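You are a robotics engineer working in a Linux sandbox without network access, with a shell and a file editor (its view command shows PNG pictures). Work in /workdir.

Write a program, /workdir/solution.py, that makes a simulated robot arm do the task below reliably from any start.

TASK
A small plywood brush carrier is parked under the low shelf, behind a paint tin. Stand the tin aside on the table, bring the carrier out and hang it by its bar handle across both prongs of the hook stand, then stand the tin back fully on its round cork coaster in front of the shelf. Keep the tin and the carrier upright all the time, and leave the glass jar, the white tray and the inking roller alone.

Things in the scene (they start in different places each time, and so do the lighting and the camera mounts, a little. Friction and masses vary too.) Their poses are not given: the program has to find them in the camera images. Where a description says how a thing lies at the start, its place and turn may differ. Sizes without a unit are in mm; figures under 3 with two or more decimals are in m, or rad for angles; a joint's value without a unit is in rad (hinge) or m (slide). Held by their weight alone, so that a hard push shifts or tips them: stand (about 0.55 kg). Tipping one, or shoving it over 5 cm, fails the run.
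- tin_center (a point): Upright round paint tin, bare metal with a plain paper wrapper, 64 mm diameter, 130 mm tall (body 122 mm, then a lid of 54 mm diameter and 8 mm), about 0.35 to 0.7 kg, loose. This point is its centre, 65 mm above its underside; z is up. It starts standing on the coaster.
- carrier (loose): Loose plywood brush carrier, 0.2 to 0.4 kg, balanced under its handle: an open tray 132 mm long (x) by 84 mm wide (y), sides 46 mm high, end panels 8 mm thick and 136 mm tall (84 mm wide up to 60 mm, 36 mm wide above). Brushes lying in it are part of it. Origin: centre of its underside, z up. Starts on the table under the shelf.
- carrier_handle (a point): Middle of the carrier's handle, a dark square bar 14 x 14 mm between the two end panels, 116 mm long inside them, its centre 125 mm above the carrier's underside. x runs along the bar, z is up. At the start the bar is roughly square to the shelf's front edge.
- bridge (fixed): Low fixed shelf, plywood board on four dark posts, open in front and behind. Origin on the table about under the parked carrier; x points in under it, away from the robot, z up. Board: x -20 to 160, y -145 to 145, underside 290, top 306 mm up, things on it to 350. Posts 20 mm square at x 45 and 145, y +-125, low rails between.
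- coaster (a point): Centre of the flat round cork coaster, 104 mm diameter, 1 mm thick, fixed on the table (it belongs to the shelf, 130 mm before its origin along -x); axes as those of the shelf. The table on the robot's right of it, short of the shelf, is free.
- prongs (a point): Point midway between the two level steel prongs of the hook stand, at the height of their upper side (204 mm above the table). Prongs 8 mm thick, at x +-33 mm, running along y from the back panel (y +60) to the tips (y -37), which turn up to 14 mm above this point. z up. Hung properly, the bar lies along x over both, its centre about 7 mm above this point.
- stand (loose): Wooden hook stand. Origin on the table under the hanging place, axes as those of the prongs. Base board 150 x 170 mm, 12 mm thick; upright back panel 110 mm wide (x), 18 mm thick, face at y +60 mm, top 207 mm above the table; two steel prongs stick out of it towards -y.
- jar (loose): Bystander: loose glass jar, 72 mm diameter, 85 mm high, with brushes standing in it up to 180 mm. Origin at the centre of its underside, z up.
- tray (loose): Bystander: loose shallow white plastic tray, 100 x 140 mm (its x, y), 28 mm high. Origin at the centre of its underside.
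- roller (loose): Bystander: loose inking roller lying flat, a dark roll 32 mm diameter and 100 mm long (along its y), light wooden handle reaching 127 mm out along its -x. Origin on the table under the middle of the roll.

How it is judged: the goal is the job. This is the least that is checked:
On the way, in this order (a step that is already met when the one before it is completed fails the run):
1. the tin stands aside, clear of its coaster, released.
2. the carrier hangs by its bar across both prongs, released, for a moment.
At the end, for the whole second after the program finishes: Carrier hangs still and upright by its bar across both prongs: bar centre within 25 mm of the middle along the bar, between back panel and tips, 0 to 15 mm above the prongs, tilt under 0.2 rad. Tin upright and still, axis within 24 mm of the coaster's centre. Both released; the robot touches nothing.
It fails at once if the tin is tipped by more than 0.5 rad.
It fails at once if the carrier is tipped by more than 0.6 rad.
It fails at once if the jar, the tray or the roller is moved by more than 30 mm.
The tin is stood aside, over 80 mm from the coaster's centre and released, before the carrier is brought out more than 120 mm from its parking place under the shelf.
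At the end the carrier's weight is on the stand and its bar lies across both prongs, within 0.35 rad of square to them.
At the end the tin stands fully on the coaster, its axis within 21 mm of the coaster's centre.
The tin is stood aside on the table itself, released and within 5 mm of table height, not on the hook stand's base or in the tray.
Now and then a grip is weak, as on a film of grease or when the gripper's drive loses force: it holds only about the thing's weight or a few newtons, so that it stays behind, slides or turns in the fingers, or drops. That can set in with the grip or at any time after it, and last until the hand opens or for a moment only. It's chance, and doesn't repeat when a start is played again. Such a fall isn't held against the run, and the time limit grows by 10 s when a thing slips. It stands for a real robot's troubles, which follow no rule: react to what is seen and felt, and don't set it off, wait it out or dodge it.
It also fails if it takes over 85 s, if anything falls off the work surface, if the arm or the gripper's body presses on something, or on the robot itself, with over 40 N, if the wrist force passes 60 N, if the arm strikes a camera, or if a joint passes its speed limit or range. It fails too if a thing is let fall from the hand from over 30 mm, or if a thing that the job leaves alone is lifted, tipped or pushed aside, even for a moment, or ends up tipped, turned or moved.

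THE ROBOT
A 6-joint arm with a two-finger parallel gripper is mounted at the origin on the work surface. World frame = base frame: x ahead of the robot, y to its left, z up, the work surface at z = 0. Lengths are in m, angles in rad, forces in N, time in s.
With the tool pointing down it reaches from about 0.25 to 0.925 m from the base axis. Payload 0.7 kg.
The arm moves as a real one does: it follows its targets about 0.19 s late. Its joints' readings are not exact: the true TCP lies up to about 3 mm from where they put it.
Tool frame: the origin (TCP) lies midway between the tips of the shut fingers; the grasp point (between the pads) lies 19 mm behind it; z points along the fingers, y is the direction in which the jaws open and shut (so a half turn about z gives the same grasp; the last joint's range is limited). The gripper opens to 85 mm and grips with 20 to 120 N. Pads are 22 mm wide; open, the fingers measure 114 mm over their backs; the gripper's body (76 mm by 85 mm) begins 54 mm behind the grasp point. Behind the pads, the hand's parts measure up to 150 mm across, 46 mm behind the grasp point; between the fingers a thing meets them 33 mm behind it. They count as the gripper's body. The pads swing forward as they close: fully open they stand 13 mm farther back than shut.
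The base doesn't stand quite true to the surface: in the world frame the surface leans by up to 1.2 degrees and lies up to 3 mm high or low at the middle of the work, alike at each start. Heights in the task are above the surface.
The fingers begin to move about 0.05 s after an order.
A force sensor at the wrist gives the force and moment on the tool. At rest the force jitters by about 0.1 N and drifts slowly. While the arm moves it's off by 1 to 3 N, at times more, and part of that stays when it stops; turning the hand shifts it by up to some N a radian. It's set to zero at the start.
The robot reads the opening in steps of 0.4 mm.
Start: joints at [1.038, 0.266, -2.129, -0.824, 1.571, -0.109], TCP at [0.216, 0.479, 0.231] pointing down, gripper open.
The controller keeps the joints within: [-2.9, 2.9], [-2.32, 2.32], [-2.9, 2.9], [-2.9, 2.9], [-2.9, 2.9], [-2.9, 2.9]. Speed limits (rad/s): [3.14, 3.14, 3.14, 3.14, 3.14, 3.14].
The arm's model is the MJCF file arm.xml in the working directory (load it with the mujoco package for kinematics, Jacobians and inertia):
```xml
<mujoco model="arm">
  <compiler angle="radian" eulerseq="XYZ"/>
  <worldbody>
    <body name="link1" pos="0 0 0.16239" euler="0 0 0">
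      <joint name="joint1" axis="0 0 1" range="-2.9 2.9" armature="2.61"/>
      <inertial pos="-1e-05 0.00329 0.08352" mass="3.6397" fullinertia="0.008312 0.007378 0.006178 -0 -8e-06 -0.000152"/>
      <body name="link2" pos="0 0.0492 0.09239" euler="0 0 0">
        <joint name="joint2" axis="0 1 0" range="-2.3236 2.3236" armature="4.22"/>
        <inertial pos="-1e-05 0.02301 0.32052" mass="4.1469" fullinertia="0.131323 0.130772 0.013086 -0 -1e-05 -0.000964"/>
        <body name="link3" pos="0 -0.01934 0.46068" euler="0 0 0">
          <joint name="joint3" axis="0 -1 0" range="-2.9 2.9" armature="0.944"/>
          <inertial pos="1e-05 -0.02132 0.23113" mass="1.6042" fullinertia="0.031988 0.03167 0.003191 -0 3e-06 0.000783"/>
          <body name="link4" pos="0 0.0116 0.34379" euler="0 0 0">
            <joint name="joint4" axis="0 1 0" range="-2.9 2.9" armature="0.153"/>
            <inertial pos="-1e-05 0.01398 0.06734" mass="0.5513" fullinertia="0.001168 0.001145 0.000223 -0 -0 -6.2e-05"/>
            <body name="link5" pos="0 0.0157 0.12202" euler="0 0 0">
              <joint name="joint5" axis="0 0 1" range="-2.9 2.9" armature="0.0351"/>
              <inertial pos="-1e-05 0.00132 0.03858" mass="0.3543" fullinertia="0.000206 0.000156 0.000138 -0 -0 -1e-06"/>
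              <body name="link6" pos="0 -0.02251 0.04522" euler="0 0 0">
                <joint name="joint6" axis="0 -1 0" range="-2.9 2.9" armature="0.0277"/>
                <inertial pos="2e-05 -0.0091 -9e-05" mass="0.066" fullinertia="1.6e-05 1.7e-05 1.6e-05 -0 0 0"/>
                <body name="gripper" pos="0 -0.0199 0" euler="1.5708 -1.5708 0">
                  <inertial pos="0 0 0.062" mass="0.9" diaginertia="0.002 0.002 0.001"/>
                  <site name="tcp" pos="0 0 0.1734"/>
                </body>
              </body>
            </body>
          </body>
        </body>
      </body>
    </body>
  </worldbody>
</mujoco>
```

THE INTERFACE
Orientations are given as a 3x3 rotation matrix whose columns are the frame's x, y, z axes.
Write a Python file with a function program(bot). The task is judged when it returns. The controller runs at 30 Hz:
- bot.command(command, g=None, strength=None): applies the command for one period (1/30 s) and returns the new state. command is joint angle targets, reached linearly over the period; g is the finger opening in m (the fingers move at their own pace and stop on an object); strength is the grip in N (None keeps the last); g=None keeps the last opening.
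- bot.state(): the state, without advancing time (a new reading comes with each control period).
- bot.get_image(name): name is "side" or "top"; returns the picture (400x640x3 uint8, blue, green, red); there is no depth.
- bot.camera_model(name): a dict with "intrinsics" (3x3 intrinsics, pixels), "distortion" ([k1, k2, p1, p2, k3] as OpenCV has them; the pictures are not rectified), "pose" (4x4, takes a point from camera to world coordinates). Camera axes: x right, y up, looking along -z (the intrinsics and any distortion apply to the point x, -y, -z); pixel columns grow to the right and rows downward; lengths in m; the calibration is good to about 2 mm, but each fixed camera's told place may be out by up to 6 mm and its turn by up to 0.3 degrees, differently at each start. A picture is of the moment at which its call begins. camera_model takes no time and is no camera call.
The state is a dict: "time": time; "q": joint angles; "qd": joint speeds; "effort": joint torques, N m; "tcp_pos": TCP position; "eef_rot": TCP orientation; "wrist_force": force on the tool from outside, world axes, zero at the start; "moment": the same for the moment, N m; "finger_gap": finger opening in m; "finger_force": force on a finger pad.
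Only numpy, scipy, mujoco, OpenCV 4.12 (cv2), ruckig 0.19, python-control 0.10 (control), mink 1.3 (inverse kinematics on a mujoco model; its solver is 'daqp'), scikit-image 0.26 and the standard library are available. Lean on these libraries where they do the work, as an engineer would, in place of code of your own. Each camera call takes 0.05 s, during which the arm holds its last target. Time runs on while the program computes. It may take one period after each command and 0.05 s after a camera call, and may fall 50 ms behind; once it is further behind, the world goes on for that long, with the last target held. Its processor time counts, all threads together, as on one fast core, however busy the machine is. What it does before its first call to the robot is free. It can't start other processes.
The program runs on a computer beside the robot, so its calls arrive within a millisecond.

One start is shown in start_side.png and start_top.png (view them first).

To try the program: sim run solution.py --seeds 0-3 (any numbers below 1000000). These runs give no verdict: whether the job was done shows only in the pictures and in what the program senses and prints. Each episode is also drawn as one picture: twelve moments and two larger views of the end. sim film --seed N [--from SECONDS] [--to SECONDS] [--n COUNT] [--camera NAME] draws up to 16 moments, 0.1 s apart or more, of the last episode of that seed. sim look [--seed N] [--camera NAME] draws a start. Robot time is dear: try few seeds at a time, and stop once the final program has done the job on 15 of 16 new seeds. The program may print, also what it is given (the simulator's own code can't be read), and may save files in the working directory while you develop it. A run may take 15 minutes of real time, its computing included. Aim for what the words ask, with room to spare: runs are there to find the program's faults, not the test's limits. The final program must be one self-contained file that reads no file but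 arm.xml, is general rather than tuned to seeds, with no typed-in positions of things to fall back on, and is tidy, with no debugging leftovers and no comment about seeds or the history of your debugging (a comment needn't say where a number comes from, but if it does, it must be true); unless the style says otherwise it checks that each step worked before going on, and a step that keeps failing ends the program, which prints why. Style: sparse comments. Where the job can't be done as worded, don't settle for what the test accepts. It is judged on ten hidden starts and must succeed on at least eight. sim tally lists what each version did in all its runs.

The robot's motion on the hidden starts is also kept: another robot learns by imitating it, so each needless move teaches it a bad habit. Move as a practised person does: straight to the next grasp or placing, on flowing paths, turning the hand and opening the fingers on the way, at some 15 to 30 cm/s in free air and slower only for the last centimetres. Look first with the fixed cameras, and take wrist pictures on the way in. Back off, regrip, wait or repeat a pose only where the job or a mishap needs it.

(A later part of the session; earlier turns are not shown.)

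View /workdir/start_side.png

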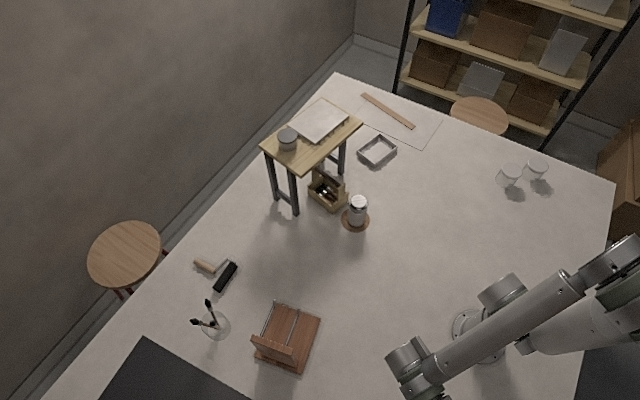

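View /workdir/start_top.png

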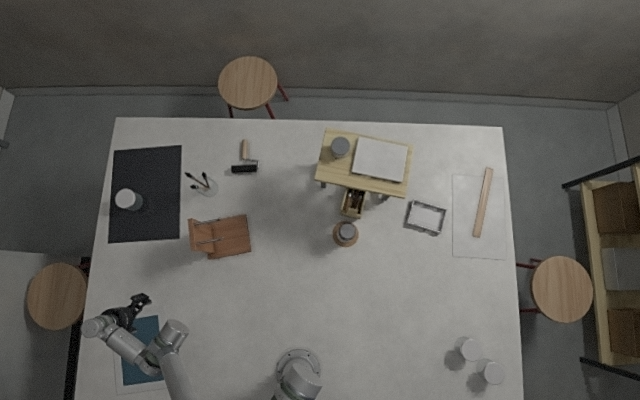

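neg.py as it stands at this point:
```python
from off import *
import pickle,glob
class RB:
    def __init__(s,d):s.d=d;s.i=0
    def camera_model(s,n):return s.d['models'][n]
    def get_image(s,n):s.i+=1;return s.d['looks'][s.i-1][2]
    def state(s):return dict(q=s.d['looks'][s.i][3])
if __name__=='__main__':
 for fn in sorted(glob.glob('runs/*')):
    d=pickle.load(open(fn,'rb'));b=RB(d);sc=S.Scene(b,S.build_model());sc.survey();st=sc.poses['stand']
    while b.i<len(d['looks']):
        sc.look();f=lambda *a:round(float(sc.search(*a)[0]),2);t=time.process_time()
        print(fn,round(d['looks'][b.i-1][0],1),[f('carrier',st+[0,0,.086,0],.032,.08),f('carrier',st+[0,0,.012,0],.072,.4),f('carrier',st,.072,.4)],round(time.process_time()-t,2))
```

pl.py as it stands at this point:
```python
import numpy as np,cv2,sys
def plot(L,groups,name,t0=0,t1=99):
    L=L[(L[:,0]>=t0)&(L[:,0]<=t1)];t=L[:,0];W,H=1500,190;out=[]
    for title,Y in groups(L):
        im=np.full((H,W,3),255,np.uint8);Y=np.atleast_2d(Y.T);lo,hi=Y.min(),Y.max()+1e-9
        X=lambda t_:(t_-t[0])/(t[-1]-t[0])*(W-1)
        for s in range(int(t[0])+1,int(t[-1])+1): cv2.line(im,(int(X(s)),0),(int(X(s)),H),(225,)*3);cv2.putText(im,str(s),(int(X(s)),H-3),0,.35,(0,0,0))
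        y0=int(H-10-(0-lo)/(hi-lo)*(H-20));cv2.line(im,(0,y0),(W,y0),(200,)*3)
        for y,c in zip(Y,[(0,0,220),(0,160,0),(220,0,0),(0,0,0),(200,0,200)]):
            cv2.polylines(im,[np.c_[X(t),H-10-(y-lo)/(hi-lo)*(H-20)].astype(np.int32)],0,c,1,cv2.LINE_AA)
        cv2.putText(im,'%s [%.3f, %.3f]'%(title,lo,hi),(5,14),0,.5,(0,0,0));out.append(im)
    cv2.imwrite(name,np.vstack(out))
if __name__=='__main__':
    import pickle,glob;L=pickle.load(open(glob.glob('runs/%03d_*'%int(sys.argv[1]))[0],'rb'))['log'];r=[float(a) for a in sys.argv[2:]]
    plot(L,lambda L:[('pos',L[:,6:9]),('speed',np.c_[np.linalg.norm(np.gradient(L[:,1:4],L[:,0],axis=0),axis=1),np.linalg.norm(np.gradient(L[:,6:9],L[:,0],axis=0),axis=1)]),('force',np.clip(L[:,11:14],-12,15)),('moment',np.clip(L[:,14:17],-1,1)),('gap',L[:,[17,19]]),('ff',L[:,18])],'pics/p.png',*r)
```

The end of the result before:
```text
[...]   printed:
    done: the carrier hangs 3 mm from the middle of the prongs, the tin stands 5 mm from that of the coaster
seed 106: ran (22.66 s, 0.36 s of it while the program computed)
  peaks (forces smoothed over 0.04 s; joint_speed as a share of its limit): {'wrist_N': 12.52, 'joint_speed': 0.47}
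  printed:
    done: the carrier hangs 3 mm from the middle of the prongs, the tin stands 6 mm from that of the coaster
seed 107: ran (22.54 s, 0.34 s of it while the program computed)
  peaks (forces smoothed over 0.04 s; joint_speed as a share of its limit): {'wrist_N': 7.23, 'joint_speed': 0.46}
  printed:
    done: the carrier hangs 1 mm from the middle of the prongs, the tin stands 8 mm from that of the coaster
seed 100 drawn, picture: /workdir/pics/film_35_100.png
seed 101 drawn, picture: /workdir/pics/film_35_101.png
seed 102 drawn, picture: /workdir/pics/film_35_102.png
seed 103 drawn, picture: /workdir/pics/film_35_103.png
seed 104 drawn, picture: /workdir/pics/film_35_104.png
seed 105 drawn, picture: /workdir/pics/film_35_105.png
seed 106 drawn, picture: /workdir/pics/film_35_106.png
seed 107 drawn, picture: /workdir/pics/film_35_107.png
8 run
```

```bash
cd /workdir; cat solution.py devtail.py > dev.py; sim run dev.py --seeds 102; cat > ov.py <<'E'
from neg import *
import sys
rows=[]
for k in eval(sys.argv[1]):
    dd=pickle.load(open(glob.glob('runs/%03d*'%k)[0],'rb'));b=RB(dd);sc=S.Scene(b,S.build_model());sc.survey();row=[];sh=sc.poses['shelf']
    def tile(c,im):
        x,y=np.int32(c.project(S.place(sc.poses['tin'],[0,0,.06])));r=28;f=6
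        t=cv2.resize(cv2.convertScaleAbs(im[y-r:y+r,x-r:x+r],alpha=1.3),None,fx=f,fy=f,interpolation=cv2.INTER_CUBIC)
        for n in('tin','shelf'):
            for u in c.project(S.place(sc.poses[n],sc.visible_edges(n,c)[0])):cv2.circle(t,tuple(np.int32((u-[x-r,y-r]+.5)*f).tolist()),1,(0,255,0),-1)
        row.append(t)
    for c,l in zip(sc.cameras,dd['looks'][:2]):tile(c,l[2])
    print(S.relative(sh,sc.poses['tin'][:3])*1e3)
    b.i=len(dd['looks'])-2;sc.look();sc.poses['carrier']=sc.poses['stand']+[0,0,.086,0];sc.find('tin',[np.r_[S.place(sh,S.COASTER),0]],.03)
    for c,l in zip(sc.cameras,dd['looks'][-2:]):tile(c,l[2])
    print(S.relative(sh,sc.poses['tin'][:3])*1e3);rows.append(np.hstack(row))
cv2.imwrite('pics/z.png',np.vstack(rows))
E
python ov.py "[10,8,1]"
```

View /workdir/pics/z.png

```text
seed 102: ran (25.52 s, 0.62 s of it while the program computed)
  peaks (forces smoothed over 0.04 s; joint_speed as a share of its limit): {'wrist_N': 26.71, 'joint_speed': 0.52}
  printed:
     move 6.7 rests dz -1.2
     move 10.1 the carrier slipped dz -80.4
    10.1 s, hanging the carrier: the carrier slipped
     find 11.7 carrier [0.4] [ -80.6 -413.1    0. ] -0.56
     move 16.8 rests dz -2.6
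     find 17.2 carrier [0.44, 0.25] [ 1. -1. 86.] 0.0
     find 17.2 tin [0.44] [-150.2 -125.5    0. ] 0.15
     move 22.7 rests dz 9.9
     find 24.2 tin [0.5] [-122.    -2.2    1. ] 0.15
     find 24.2 carrier [0.42, 0.31] [ 0.8 -0.9 86. ] 0.01
    done: the carrier hangs 1 mm from the middle of the prongs, the tin stands 8 mm from that of the coaster
    runs/010_22388.pkl
seed 102 drawn, picture: /workdir/pics/film_36_102.png
1 run
[-125.3   -3.2    1. ]
[-122.    -2.2    1. ]
[-139.8    9.4    1. ]
[-123.6   -5.7    1. ]
[-129.4   -5.7    1. ]
[-123.2   -3.2    1. ]
```

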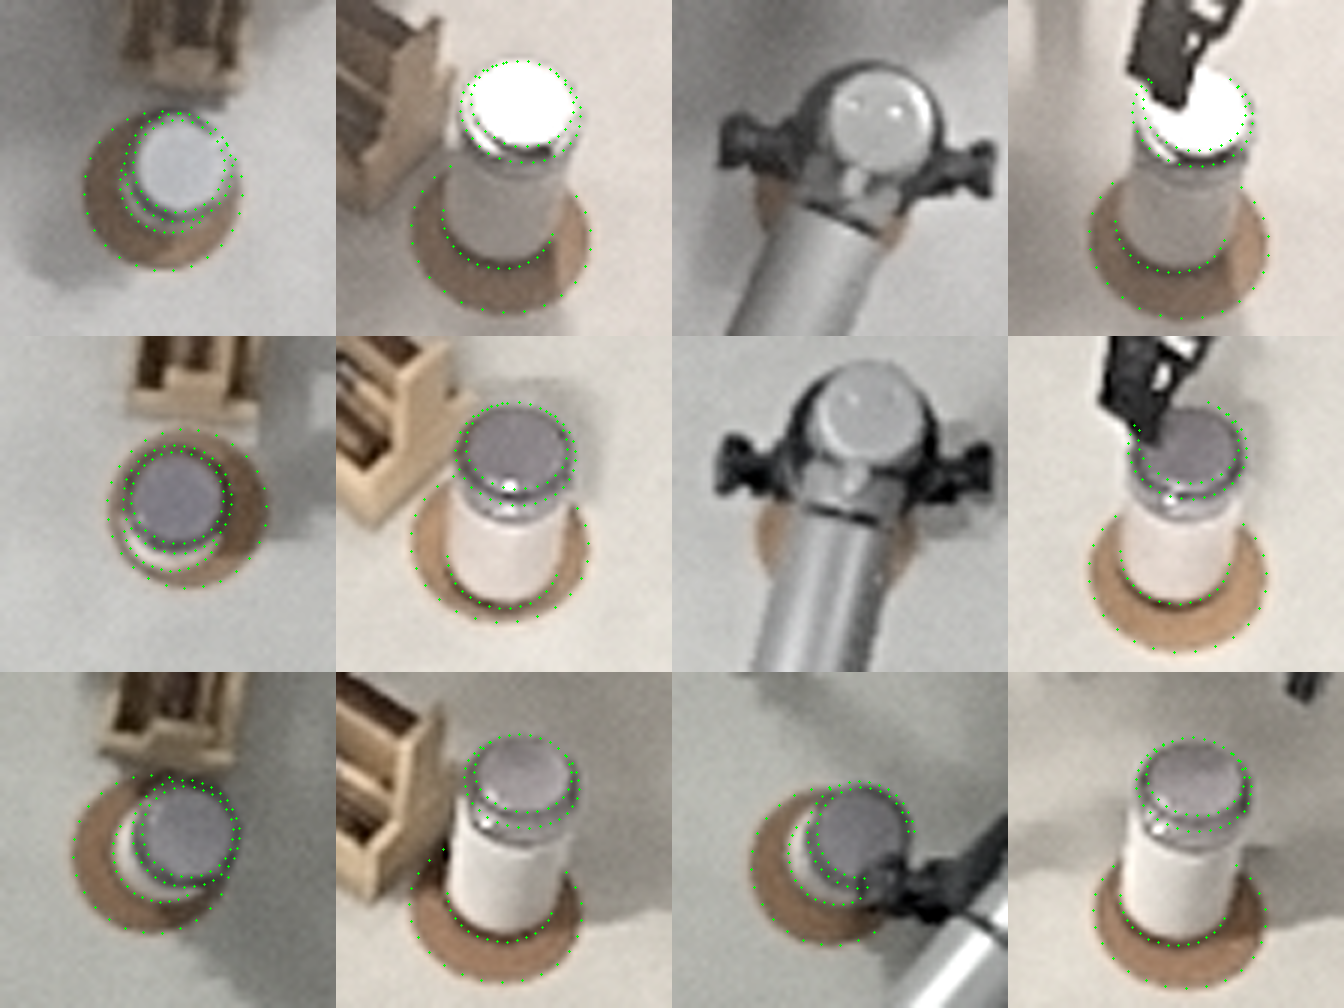

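```bash
cd /workdir; cat > ov2.py <<'E'
from neg import *
import sys,mujoco
T=[]
for k in (10,8,9,7):
    dd=pickle.load(open(glob.glob('runs/%03d*'%k)[0],'rb'));b=RB(dd);m=S.build_model();sc=S.Scene(b,m);sc.survey();row=[]
    d=mujoco.MjData(m);d.qpos[:]=dd['looks'][-1][3];mujoco.mj_kinematics(m,d);R=d.site_xmat[0].reshape(3,3)
    P=np.array([[x,y,z] for x in(-.011,.011) for y in(-.0425,.0425,-.05,.05) for z in(-.013,)]+[[0,0,z] for z in(-.25,-.26)])@R.T+d.site_xpos[0]
    P=(P-sc.table[:3,3])@sc.table[:3,:3]
    for c,l in zip(sc.cameras,dd['looks'][-2:]):
        x,y=np.int32(c.project(P[:8].mean(0)));r=26;f=7
        t=cv2.resize(cv2.convertScaleAbs(l[2][y-r:y+r,x-r:x+r],alpha=1.5),None,fx=f,fy=f,interpolation=cv2.INTER_CUBIC)
        for u in c.project(P):cv2.circle(t,tuple(np.int32((u-[x-r,y-r]+.5)*f).tolist()),2,(0,255,0),-1)
        row.append(t)
    T.append(np.vstack(row))
    L=dd['log'];h=np.where((L[1:,19]==0)!=(L[:-1,19]==0))[0]
    print([ (S.relative(sc.poses['shelf'],L[i+6,6:9])*1e3).round(1).tolist() for i in h])
cv2.imwrite('pics/z.png',np.hstack(T))
E
python ov2.py; python pl.py 10 19.5 24
```

View /workdir/pics/z.png

View /workdir/pics/p.png

```text
[[-125.2, -3.7, 106.7], [-148.1, -126.0, 106.7], [1.7, 1.0, 127.1], [1.5, 0.7, 121.1], [-5.0, 0.8, 126.4], [-152.3, 395.5, 213.0], [-149.8, -125.1, 105.7], [-128.6, -0.9, 116.8]]
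[[-140.0, 9.1, 106.7], [-147.2, -126.9, 106.5], [-8.7, -3.0, 127.1], [-148.1, 89.6, 183.1], [-135.7, 138.8, 127.1], [-236.0, 393.6, 213.4], [-149.3, -125.8, 105.7], [-138.4, -70.7, 125.2], [-140.4, -72.4, 105.3], [-128.6, -0.9, 105.7]]
[[-129.6, -0.6, 106.6], [-149.2, -125.0, 106.7], [-5.0, 11.9, 127.2], [-386.9, 368.8, 227.6], [-149.8, -124.9, 105.6], [-128.1, -0.1, 106.0]]
[[-135.4, 2.9, 106.8], [-135.6, 2.6, 106.9], [-137.0, 2.8, 105.7], [-139.8, -60.9, 125.4], [-142.8, -57.0, 105.6], [-148.2, -125.7, 105.6], [-0.5, 7.9, 127.2], [-0.8, 8.1, 126.8], [-1.3, 4.6, 126.0], [-155.9, 101.0, 135.9], [-158.7, 98.7, 127.0], [-280.0, 490.2, 213.5], [-141.4, -125.4, 105.5], [-134.9, -61.2, 105.9], [-135.1, -61.2, 105.7], [-128.8, -0.3, 106.0]]
```

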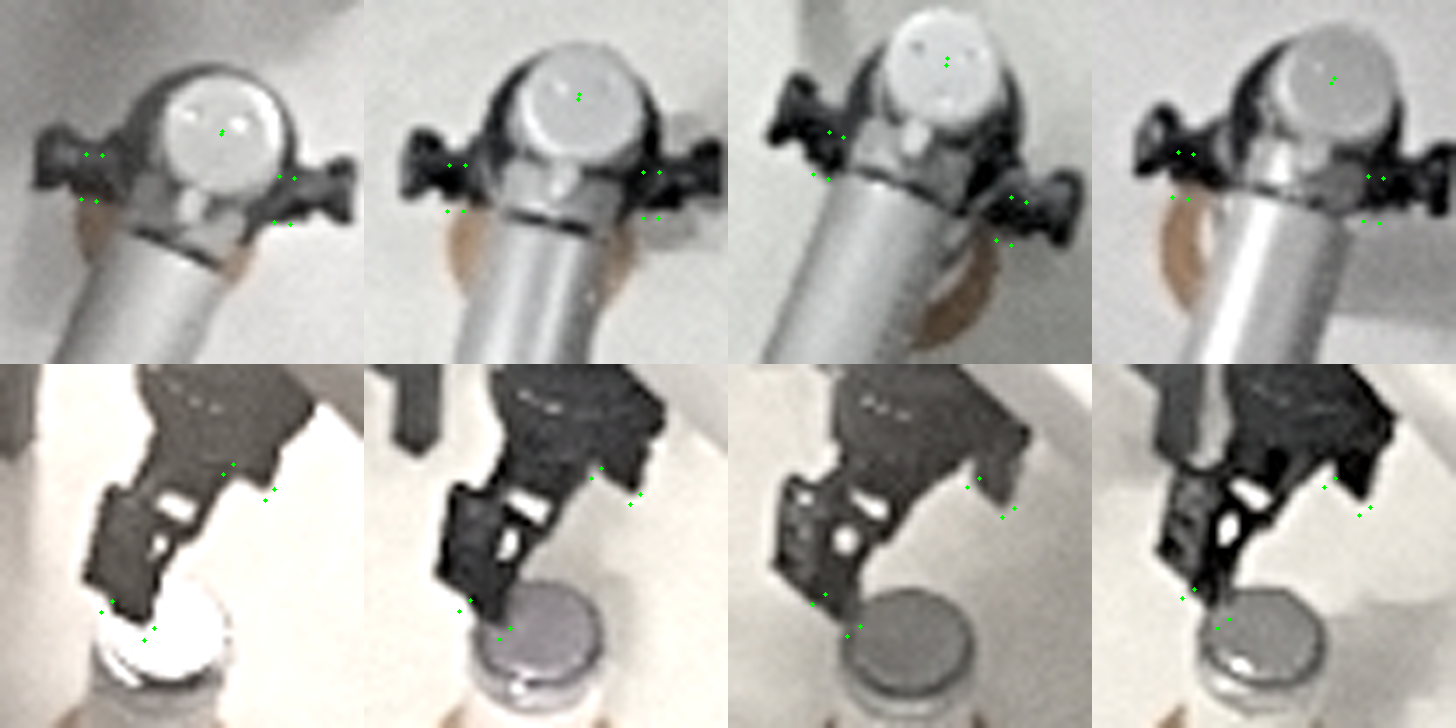

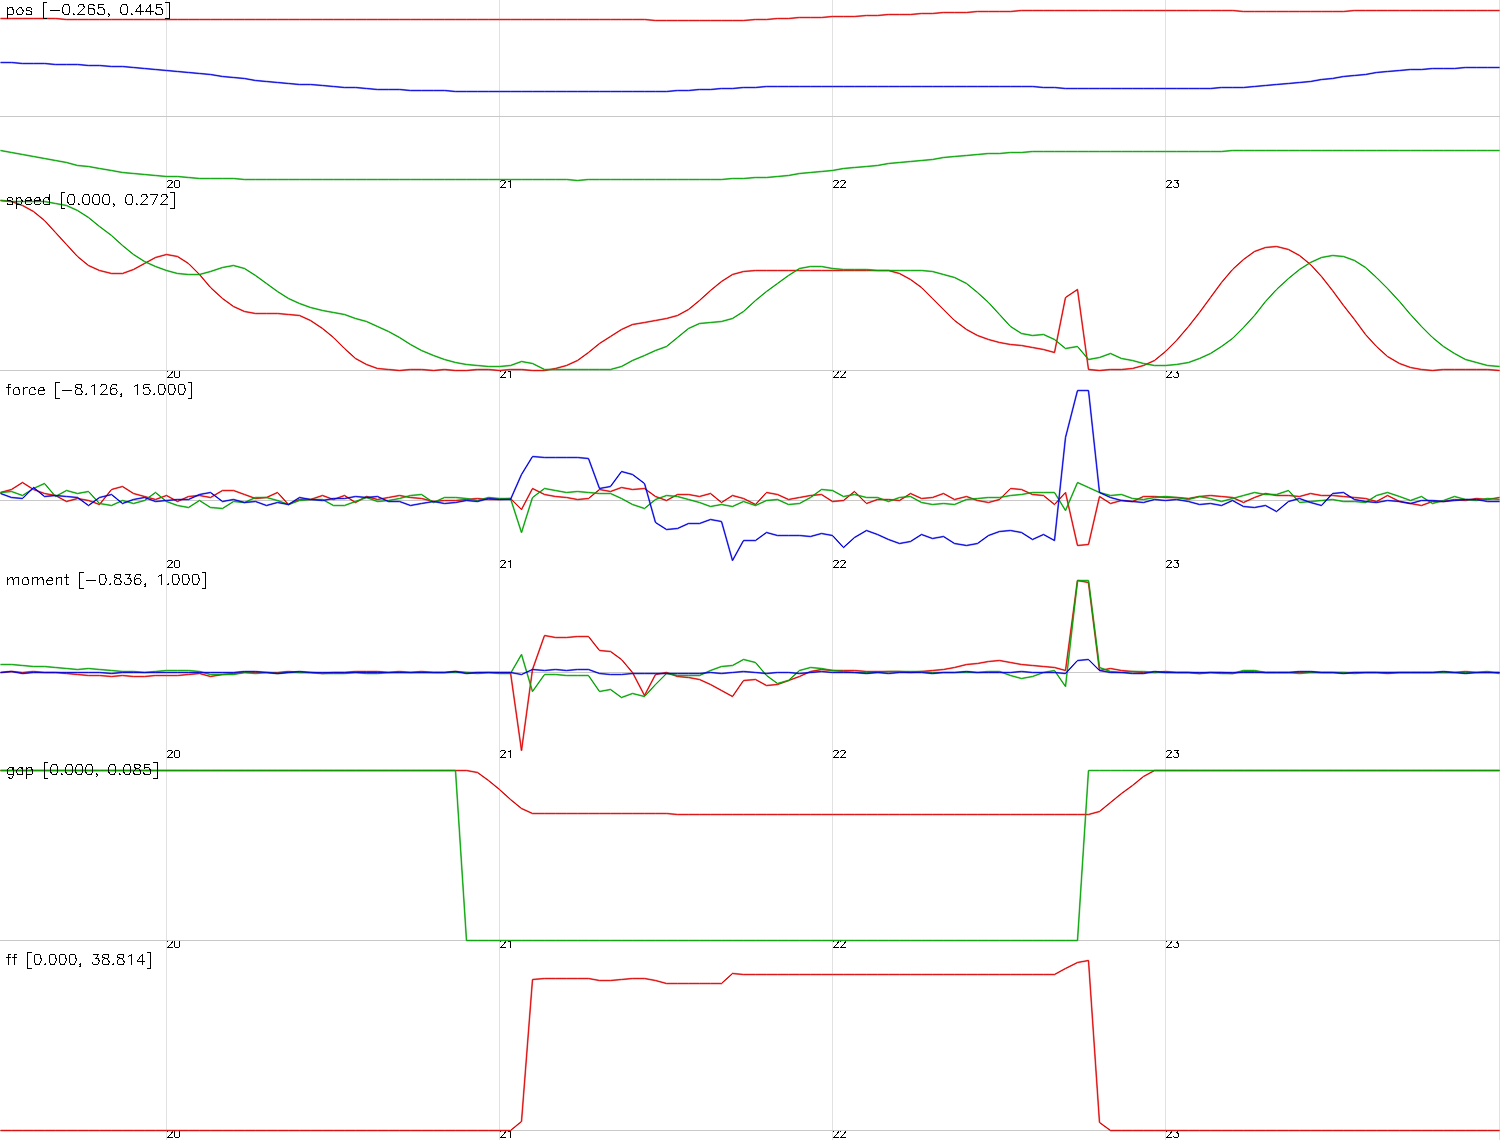

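```bash
cd /workdir; sim run solution.py --seeds 108-115 | grep -v drawn; sim tally | tail -3; python - <<'E'
import cv2,glob,numpy as np
T=[]
for s in range(100,116):
    f=sorted(glob.glob('pics/film_*_%d.png'%s))[0];im=cv2.imread(f);T.append(im[675+110:675+420,600+90:600+420])
cv2.imwrite('pics/a.png',cv2.resize(np.vstack([np.hstack(T[i*4:i*4+4]) for i in range(4)]),None,fx=1.25,fy=1.25,interpolation=cv2.INTER_CUBIC))
E
```

View /workdir/pics/a.png

```text
seed 108: ran (22.93 s, 0.37 s of it while the program computed)
  peaks (forces smoothed over 0.04 s; joint_speed as a share of its limit): {'wrist_N': 8.28, 'joint_speed': 0.49}
  printed:
    done: the carrier hangs 3 mm from the middle of the prongs, the tin stands 3 mm from that of the coaster
seed 109: ran (24.34 s, 0.44 s of it while the program computed)
  peaks (forces smoothed over 0.04 s; joint_speed as a share of its limit): {'wrist_N': 7.47, 'joint_speed': 0.49}
  printed:
    9.6 s, hanging the carrier: the carrier slipped
    done: the carrier hangs 2 mm from the middle of the prongs, the tin stands 5 mm from that of the coaster
seed 110: ran (23.7 s, 0.6 s of it while the program computed)
  peaks (forces smoothed over 0.04 s; joint_speed as a share of its limit): {'wrist_N': 8.27, 'joint_speed': 0.46}
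  printed:
    done: the carrier hangs 2 mm from the middle of the prongs, the tin stands 6 mm from that of the coaster
seed 111: ran (23.71 s, 0.44 s of it while the program computed)
  peaks (forces smoothed over 0.04 s; joint_speed as a share of its limit): {'wrist_N': 8.25, 'joint_speed': 0.49}
  printed:
    done: the carrier hangs 3 mm from the middle of the prongs, the tin stands 5 mm from that of the coaster
seed 112: ran (22.52 s, 0.38 s of it while the program computed)
  peaks (forces smoothed over 0.04 s; joint_speed as a share of its limit): {'wrist_N': 8.45, 'joint_speed': 0.46}
  printed:
    done: the carrier hangs 2 mm from the middle of the prongs, the tin stands 2 mm from that of the coaster
seed 113: ran (23.04 s, 0.44 s of it while the program computed)
  peaks (forces smoothed over 0.04 s; joint_speed as a share of its limit): {'wrist_N': 7.78, 'joint_speed': 0.45}
  printed:
    done: the carrier hangs 1 mm from the middle of the prongs, the tin stands 4 mm from that of the coaster
seed 114: ran (23.57 s, 0.5 s of it while the program computed)
  peaks (forces smoothed over 0.04 s; joint_speed as a share of its limit): {'wrist_N': 7.11, 'joint_speed': 0.44}
  printed:
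    done: the carrier hangs 2 mm from the middle of the prongs, the tin stands 6 mm from that of the coaster
seed 115: ran (23.14 s, 0.47 s of it while the program computed)
  peaks (forces smoothed over 0.04 s; joint_speed as a share of its limit): {'wrist_N': 8.39, 'joint_speed': 0.53}
  printed:
    done: the carrier hangs 2 mm from the middle of the prongs, the tin stands 4 mm from that of the coaster
8 run
version 8, dev.py: 1 runs, on seeds 7; peak wrist force 18 N, highest fall 9 mm, largest shift of a thing to be left alone 0 mm
version 9, solution.py as it stands: 16 runs, on seeds 100-115; peak wrist force 12 N, highest fall 0 mm, largest shift of a thing to be left alone 0 mm
version 10, dev.py: 1 runs, on seeds 102; peak wrist force 27 N, highest fall 0 mm, largest shift of a thing to be left alone 0 mm
```

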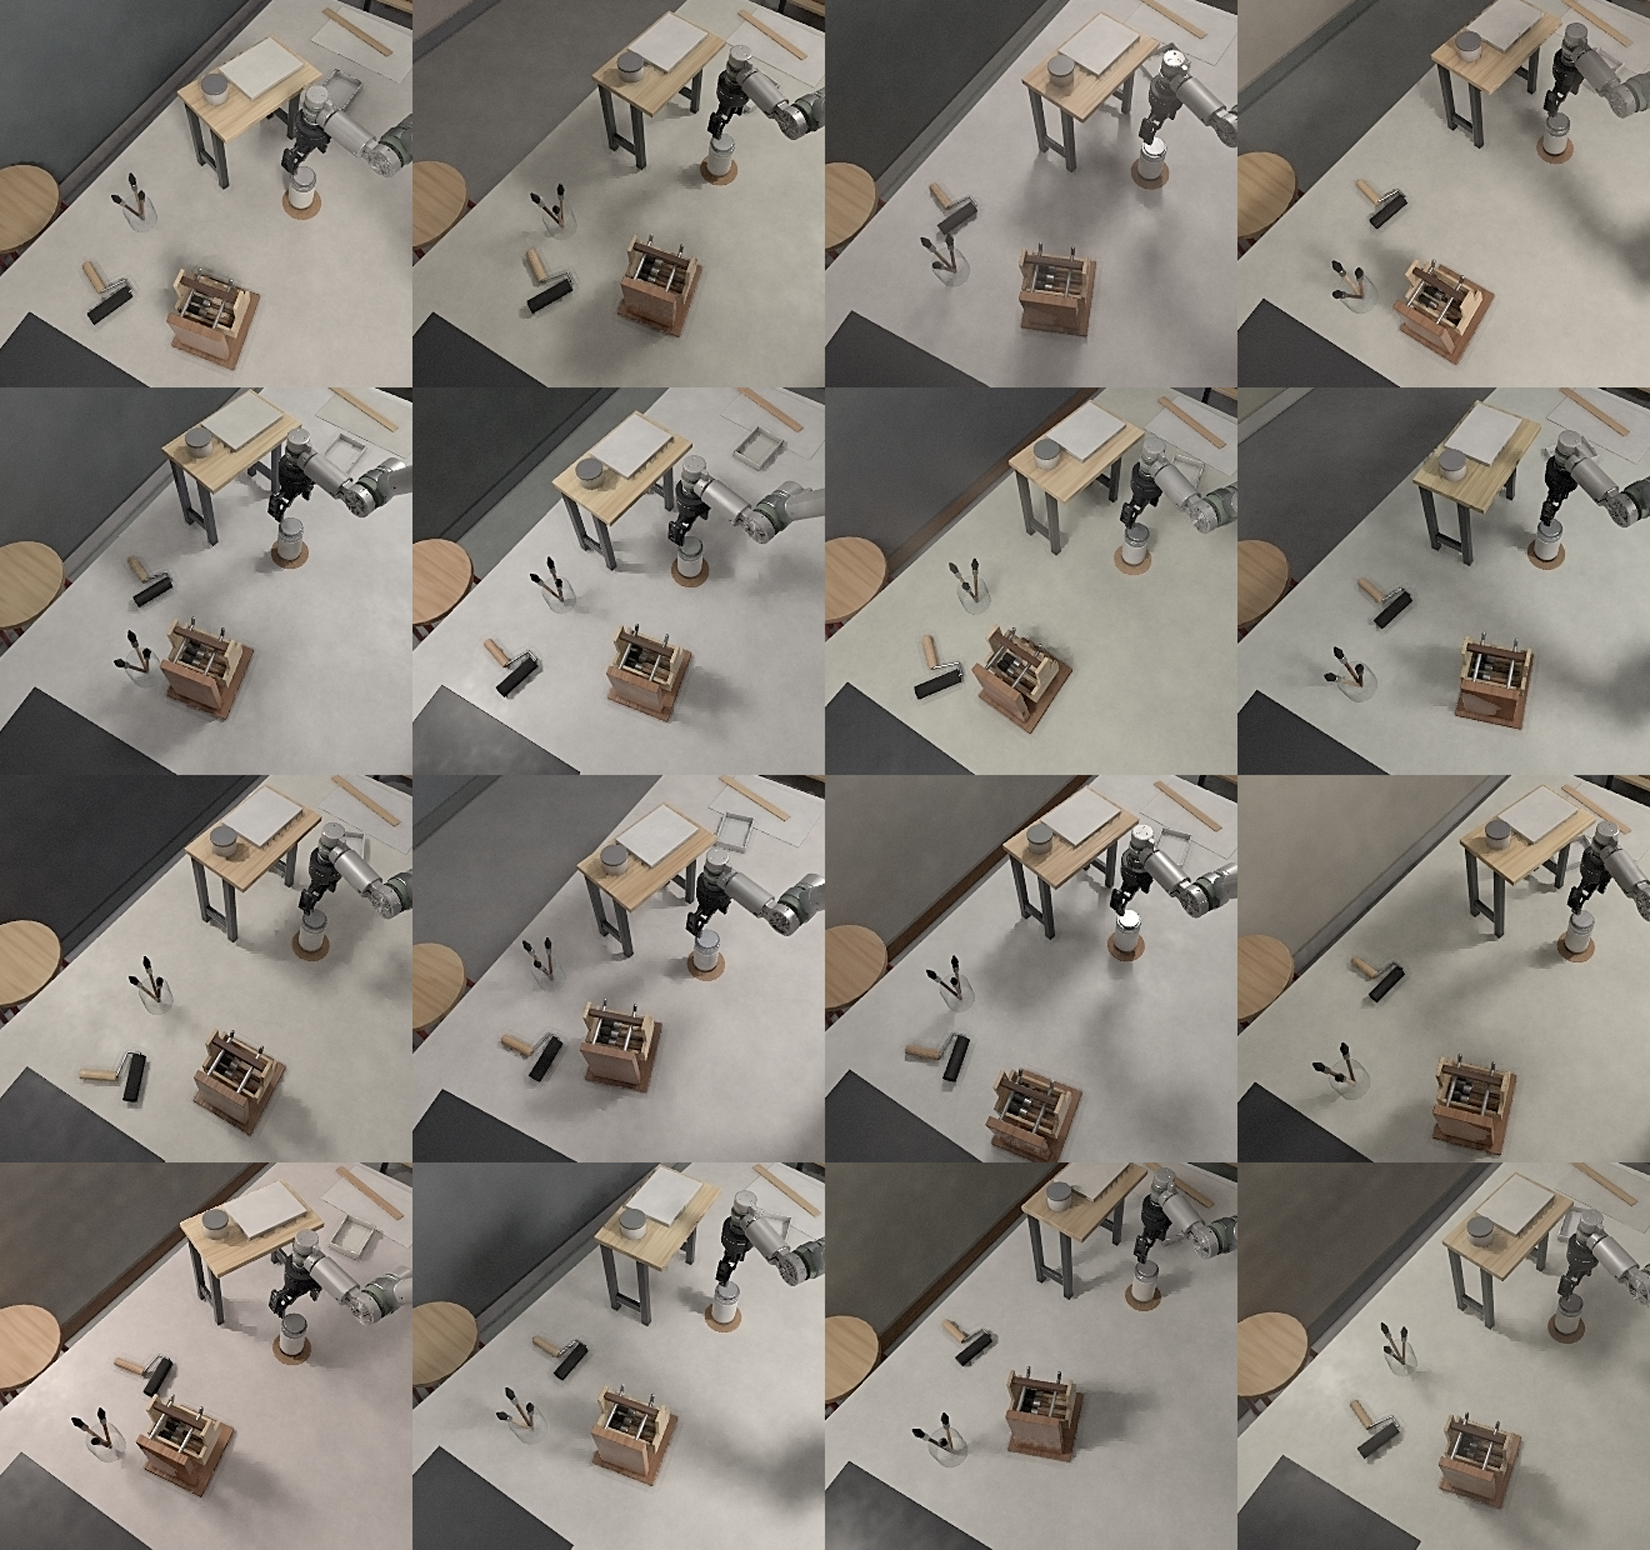

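```bash
cd /workdir; mkdir -p scratch; for f in *.py log.npy data runs; do [ $f = solution.py ] || mv $f scratch/; done; rm -rf __pycache__; ls; grep -n "#" solution.py; sim tally solution.py | tail -2
```

```text
arm.xml
pics
scratch
solution.py
start_side.png
start_top.png
43:# ---------------------------------------------------------------- models
96:# Points (mm) that look like wood (weight > 0) or don't (weight < 0).
102:# Capsules (link, ends, radius) for what the arm hides from the cameras.
126:# ---------------------------------------------------------------- vision
328:            # The fourth roots soften the pull of wrong matches.
353:        # The stand's edges would otherwise pass for those of a carrier on it.
358:# ---------------------------------------------------------------- motion
363:METRIC = np.array([1, 1, 1, 0.15, 0.15])  # a radian of turn counts as 0.15 m of path
497:# ---------------------------------------------------------------- the job
503:# Leaning this far, the hand passes between the shelf's edge and the carrier's end panel.
530:        # The legs that take the hand clear of where it is, and open the next approach.
649:            # At the stand, the prongs are the nearest place to put a slipping carrier.
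version 9, solution.py as it stands: 16 runs, on seeds 100-115; peak wrist force 12 N, highest fall 0 mm, largest shift of a thing to be left alone 0 mm
version 10, dev.py: 1 runs, on seeds 102; peak wrist force 27 N, highest fall 0 mm, largest shift of a thing to be left alone 0 mm
```

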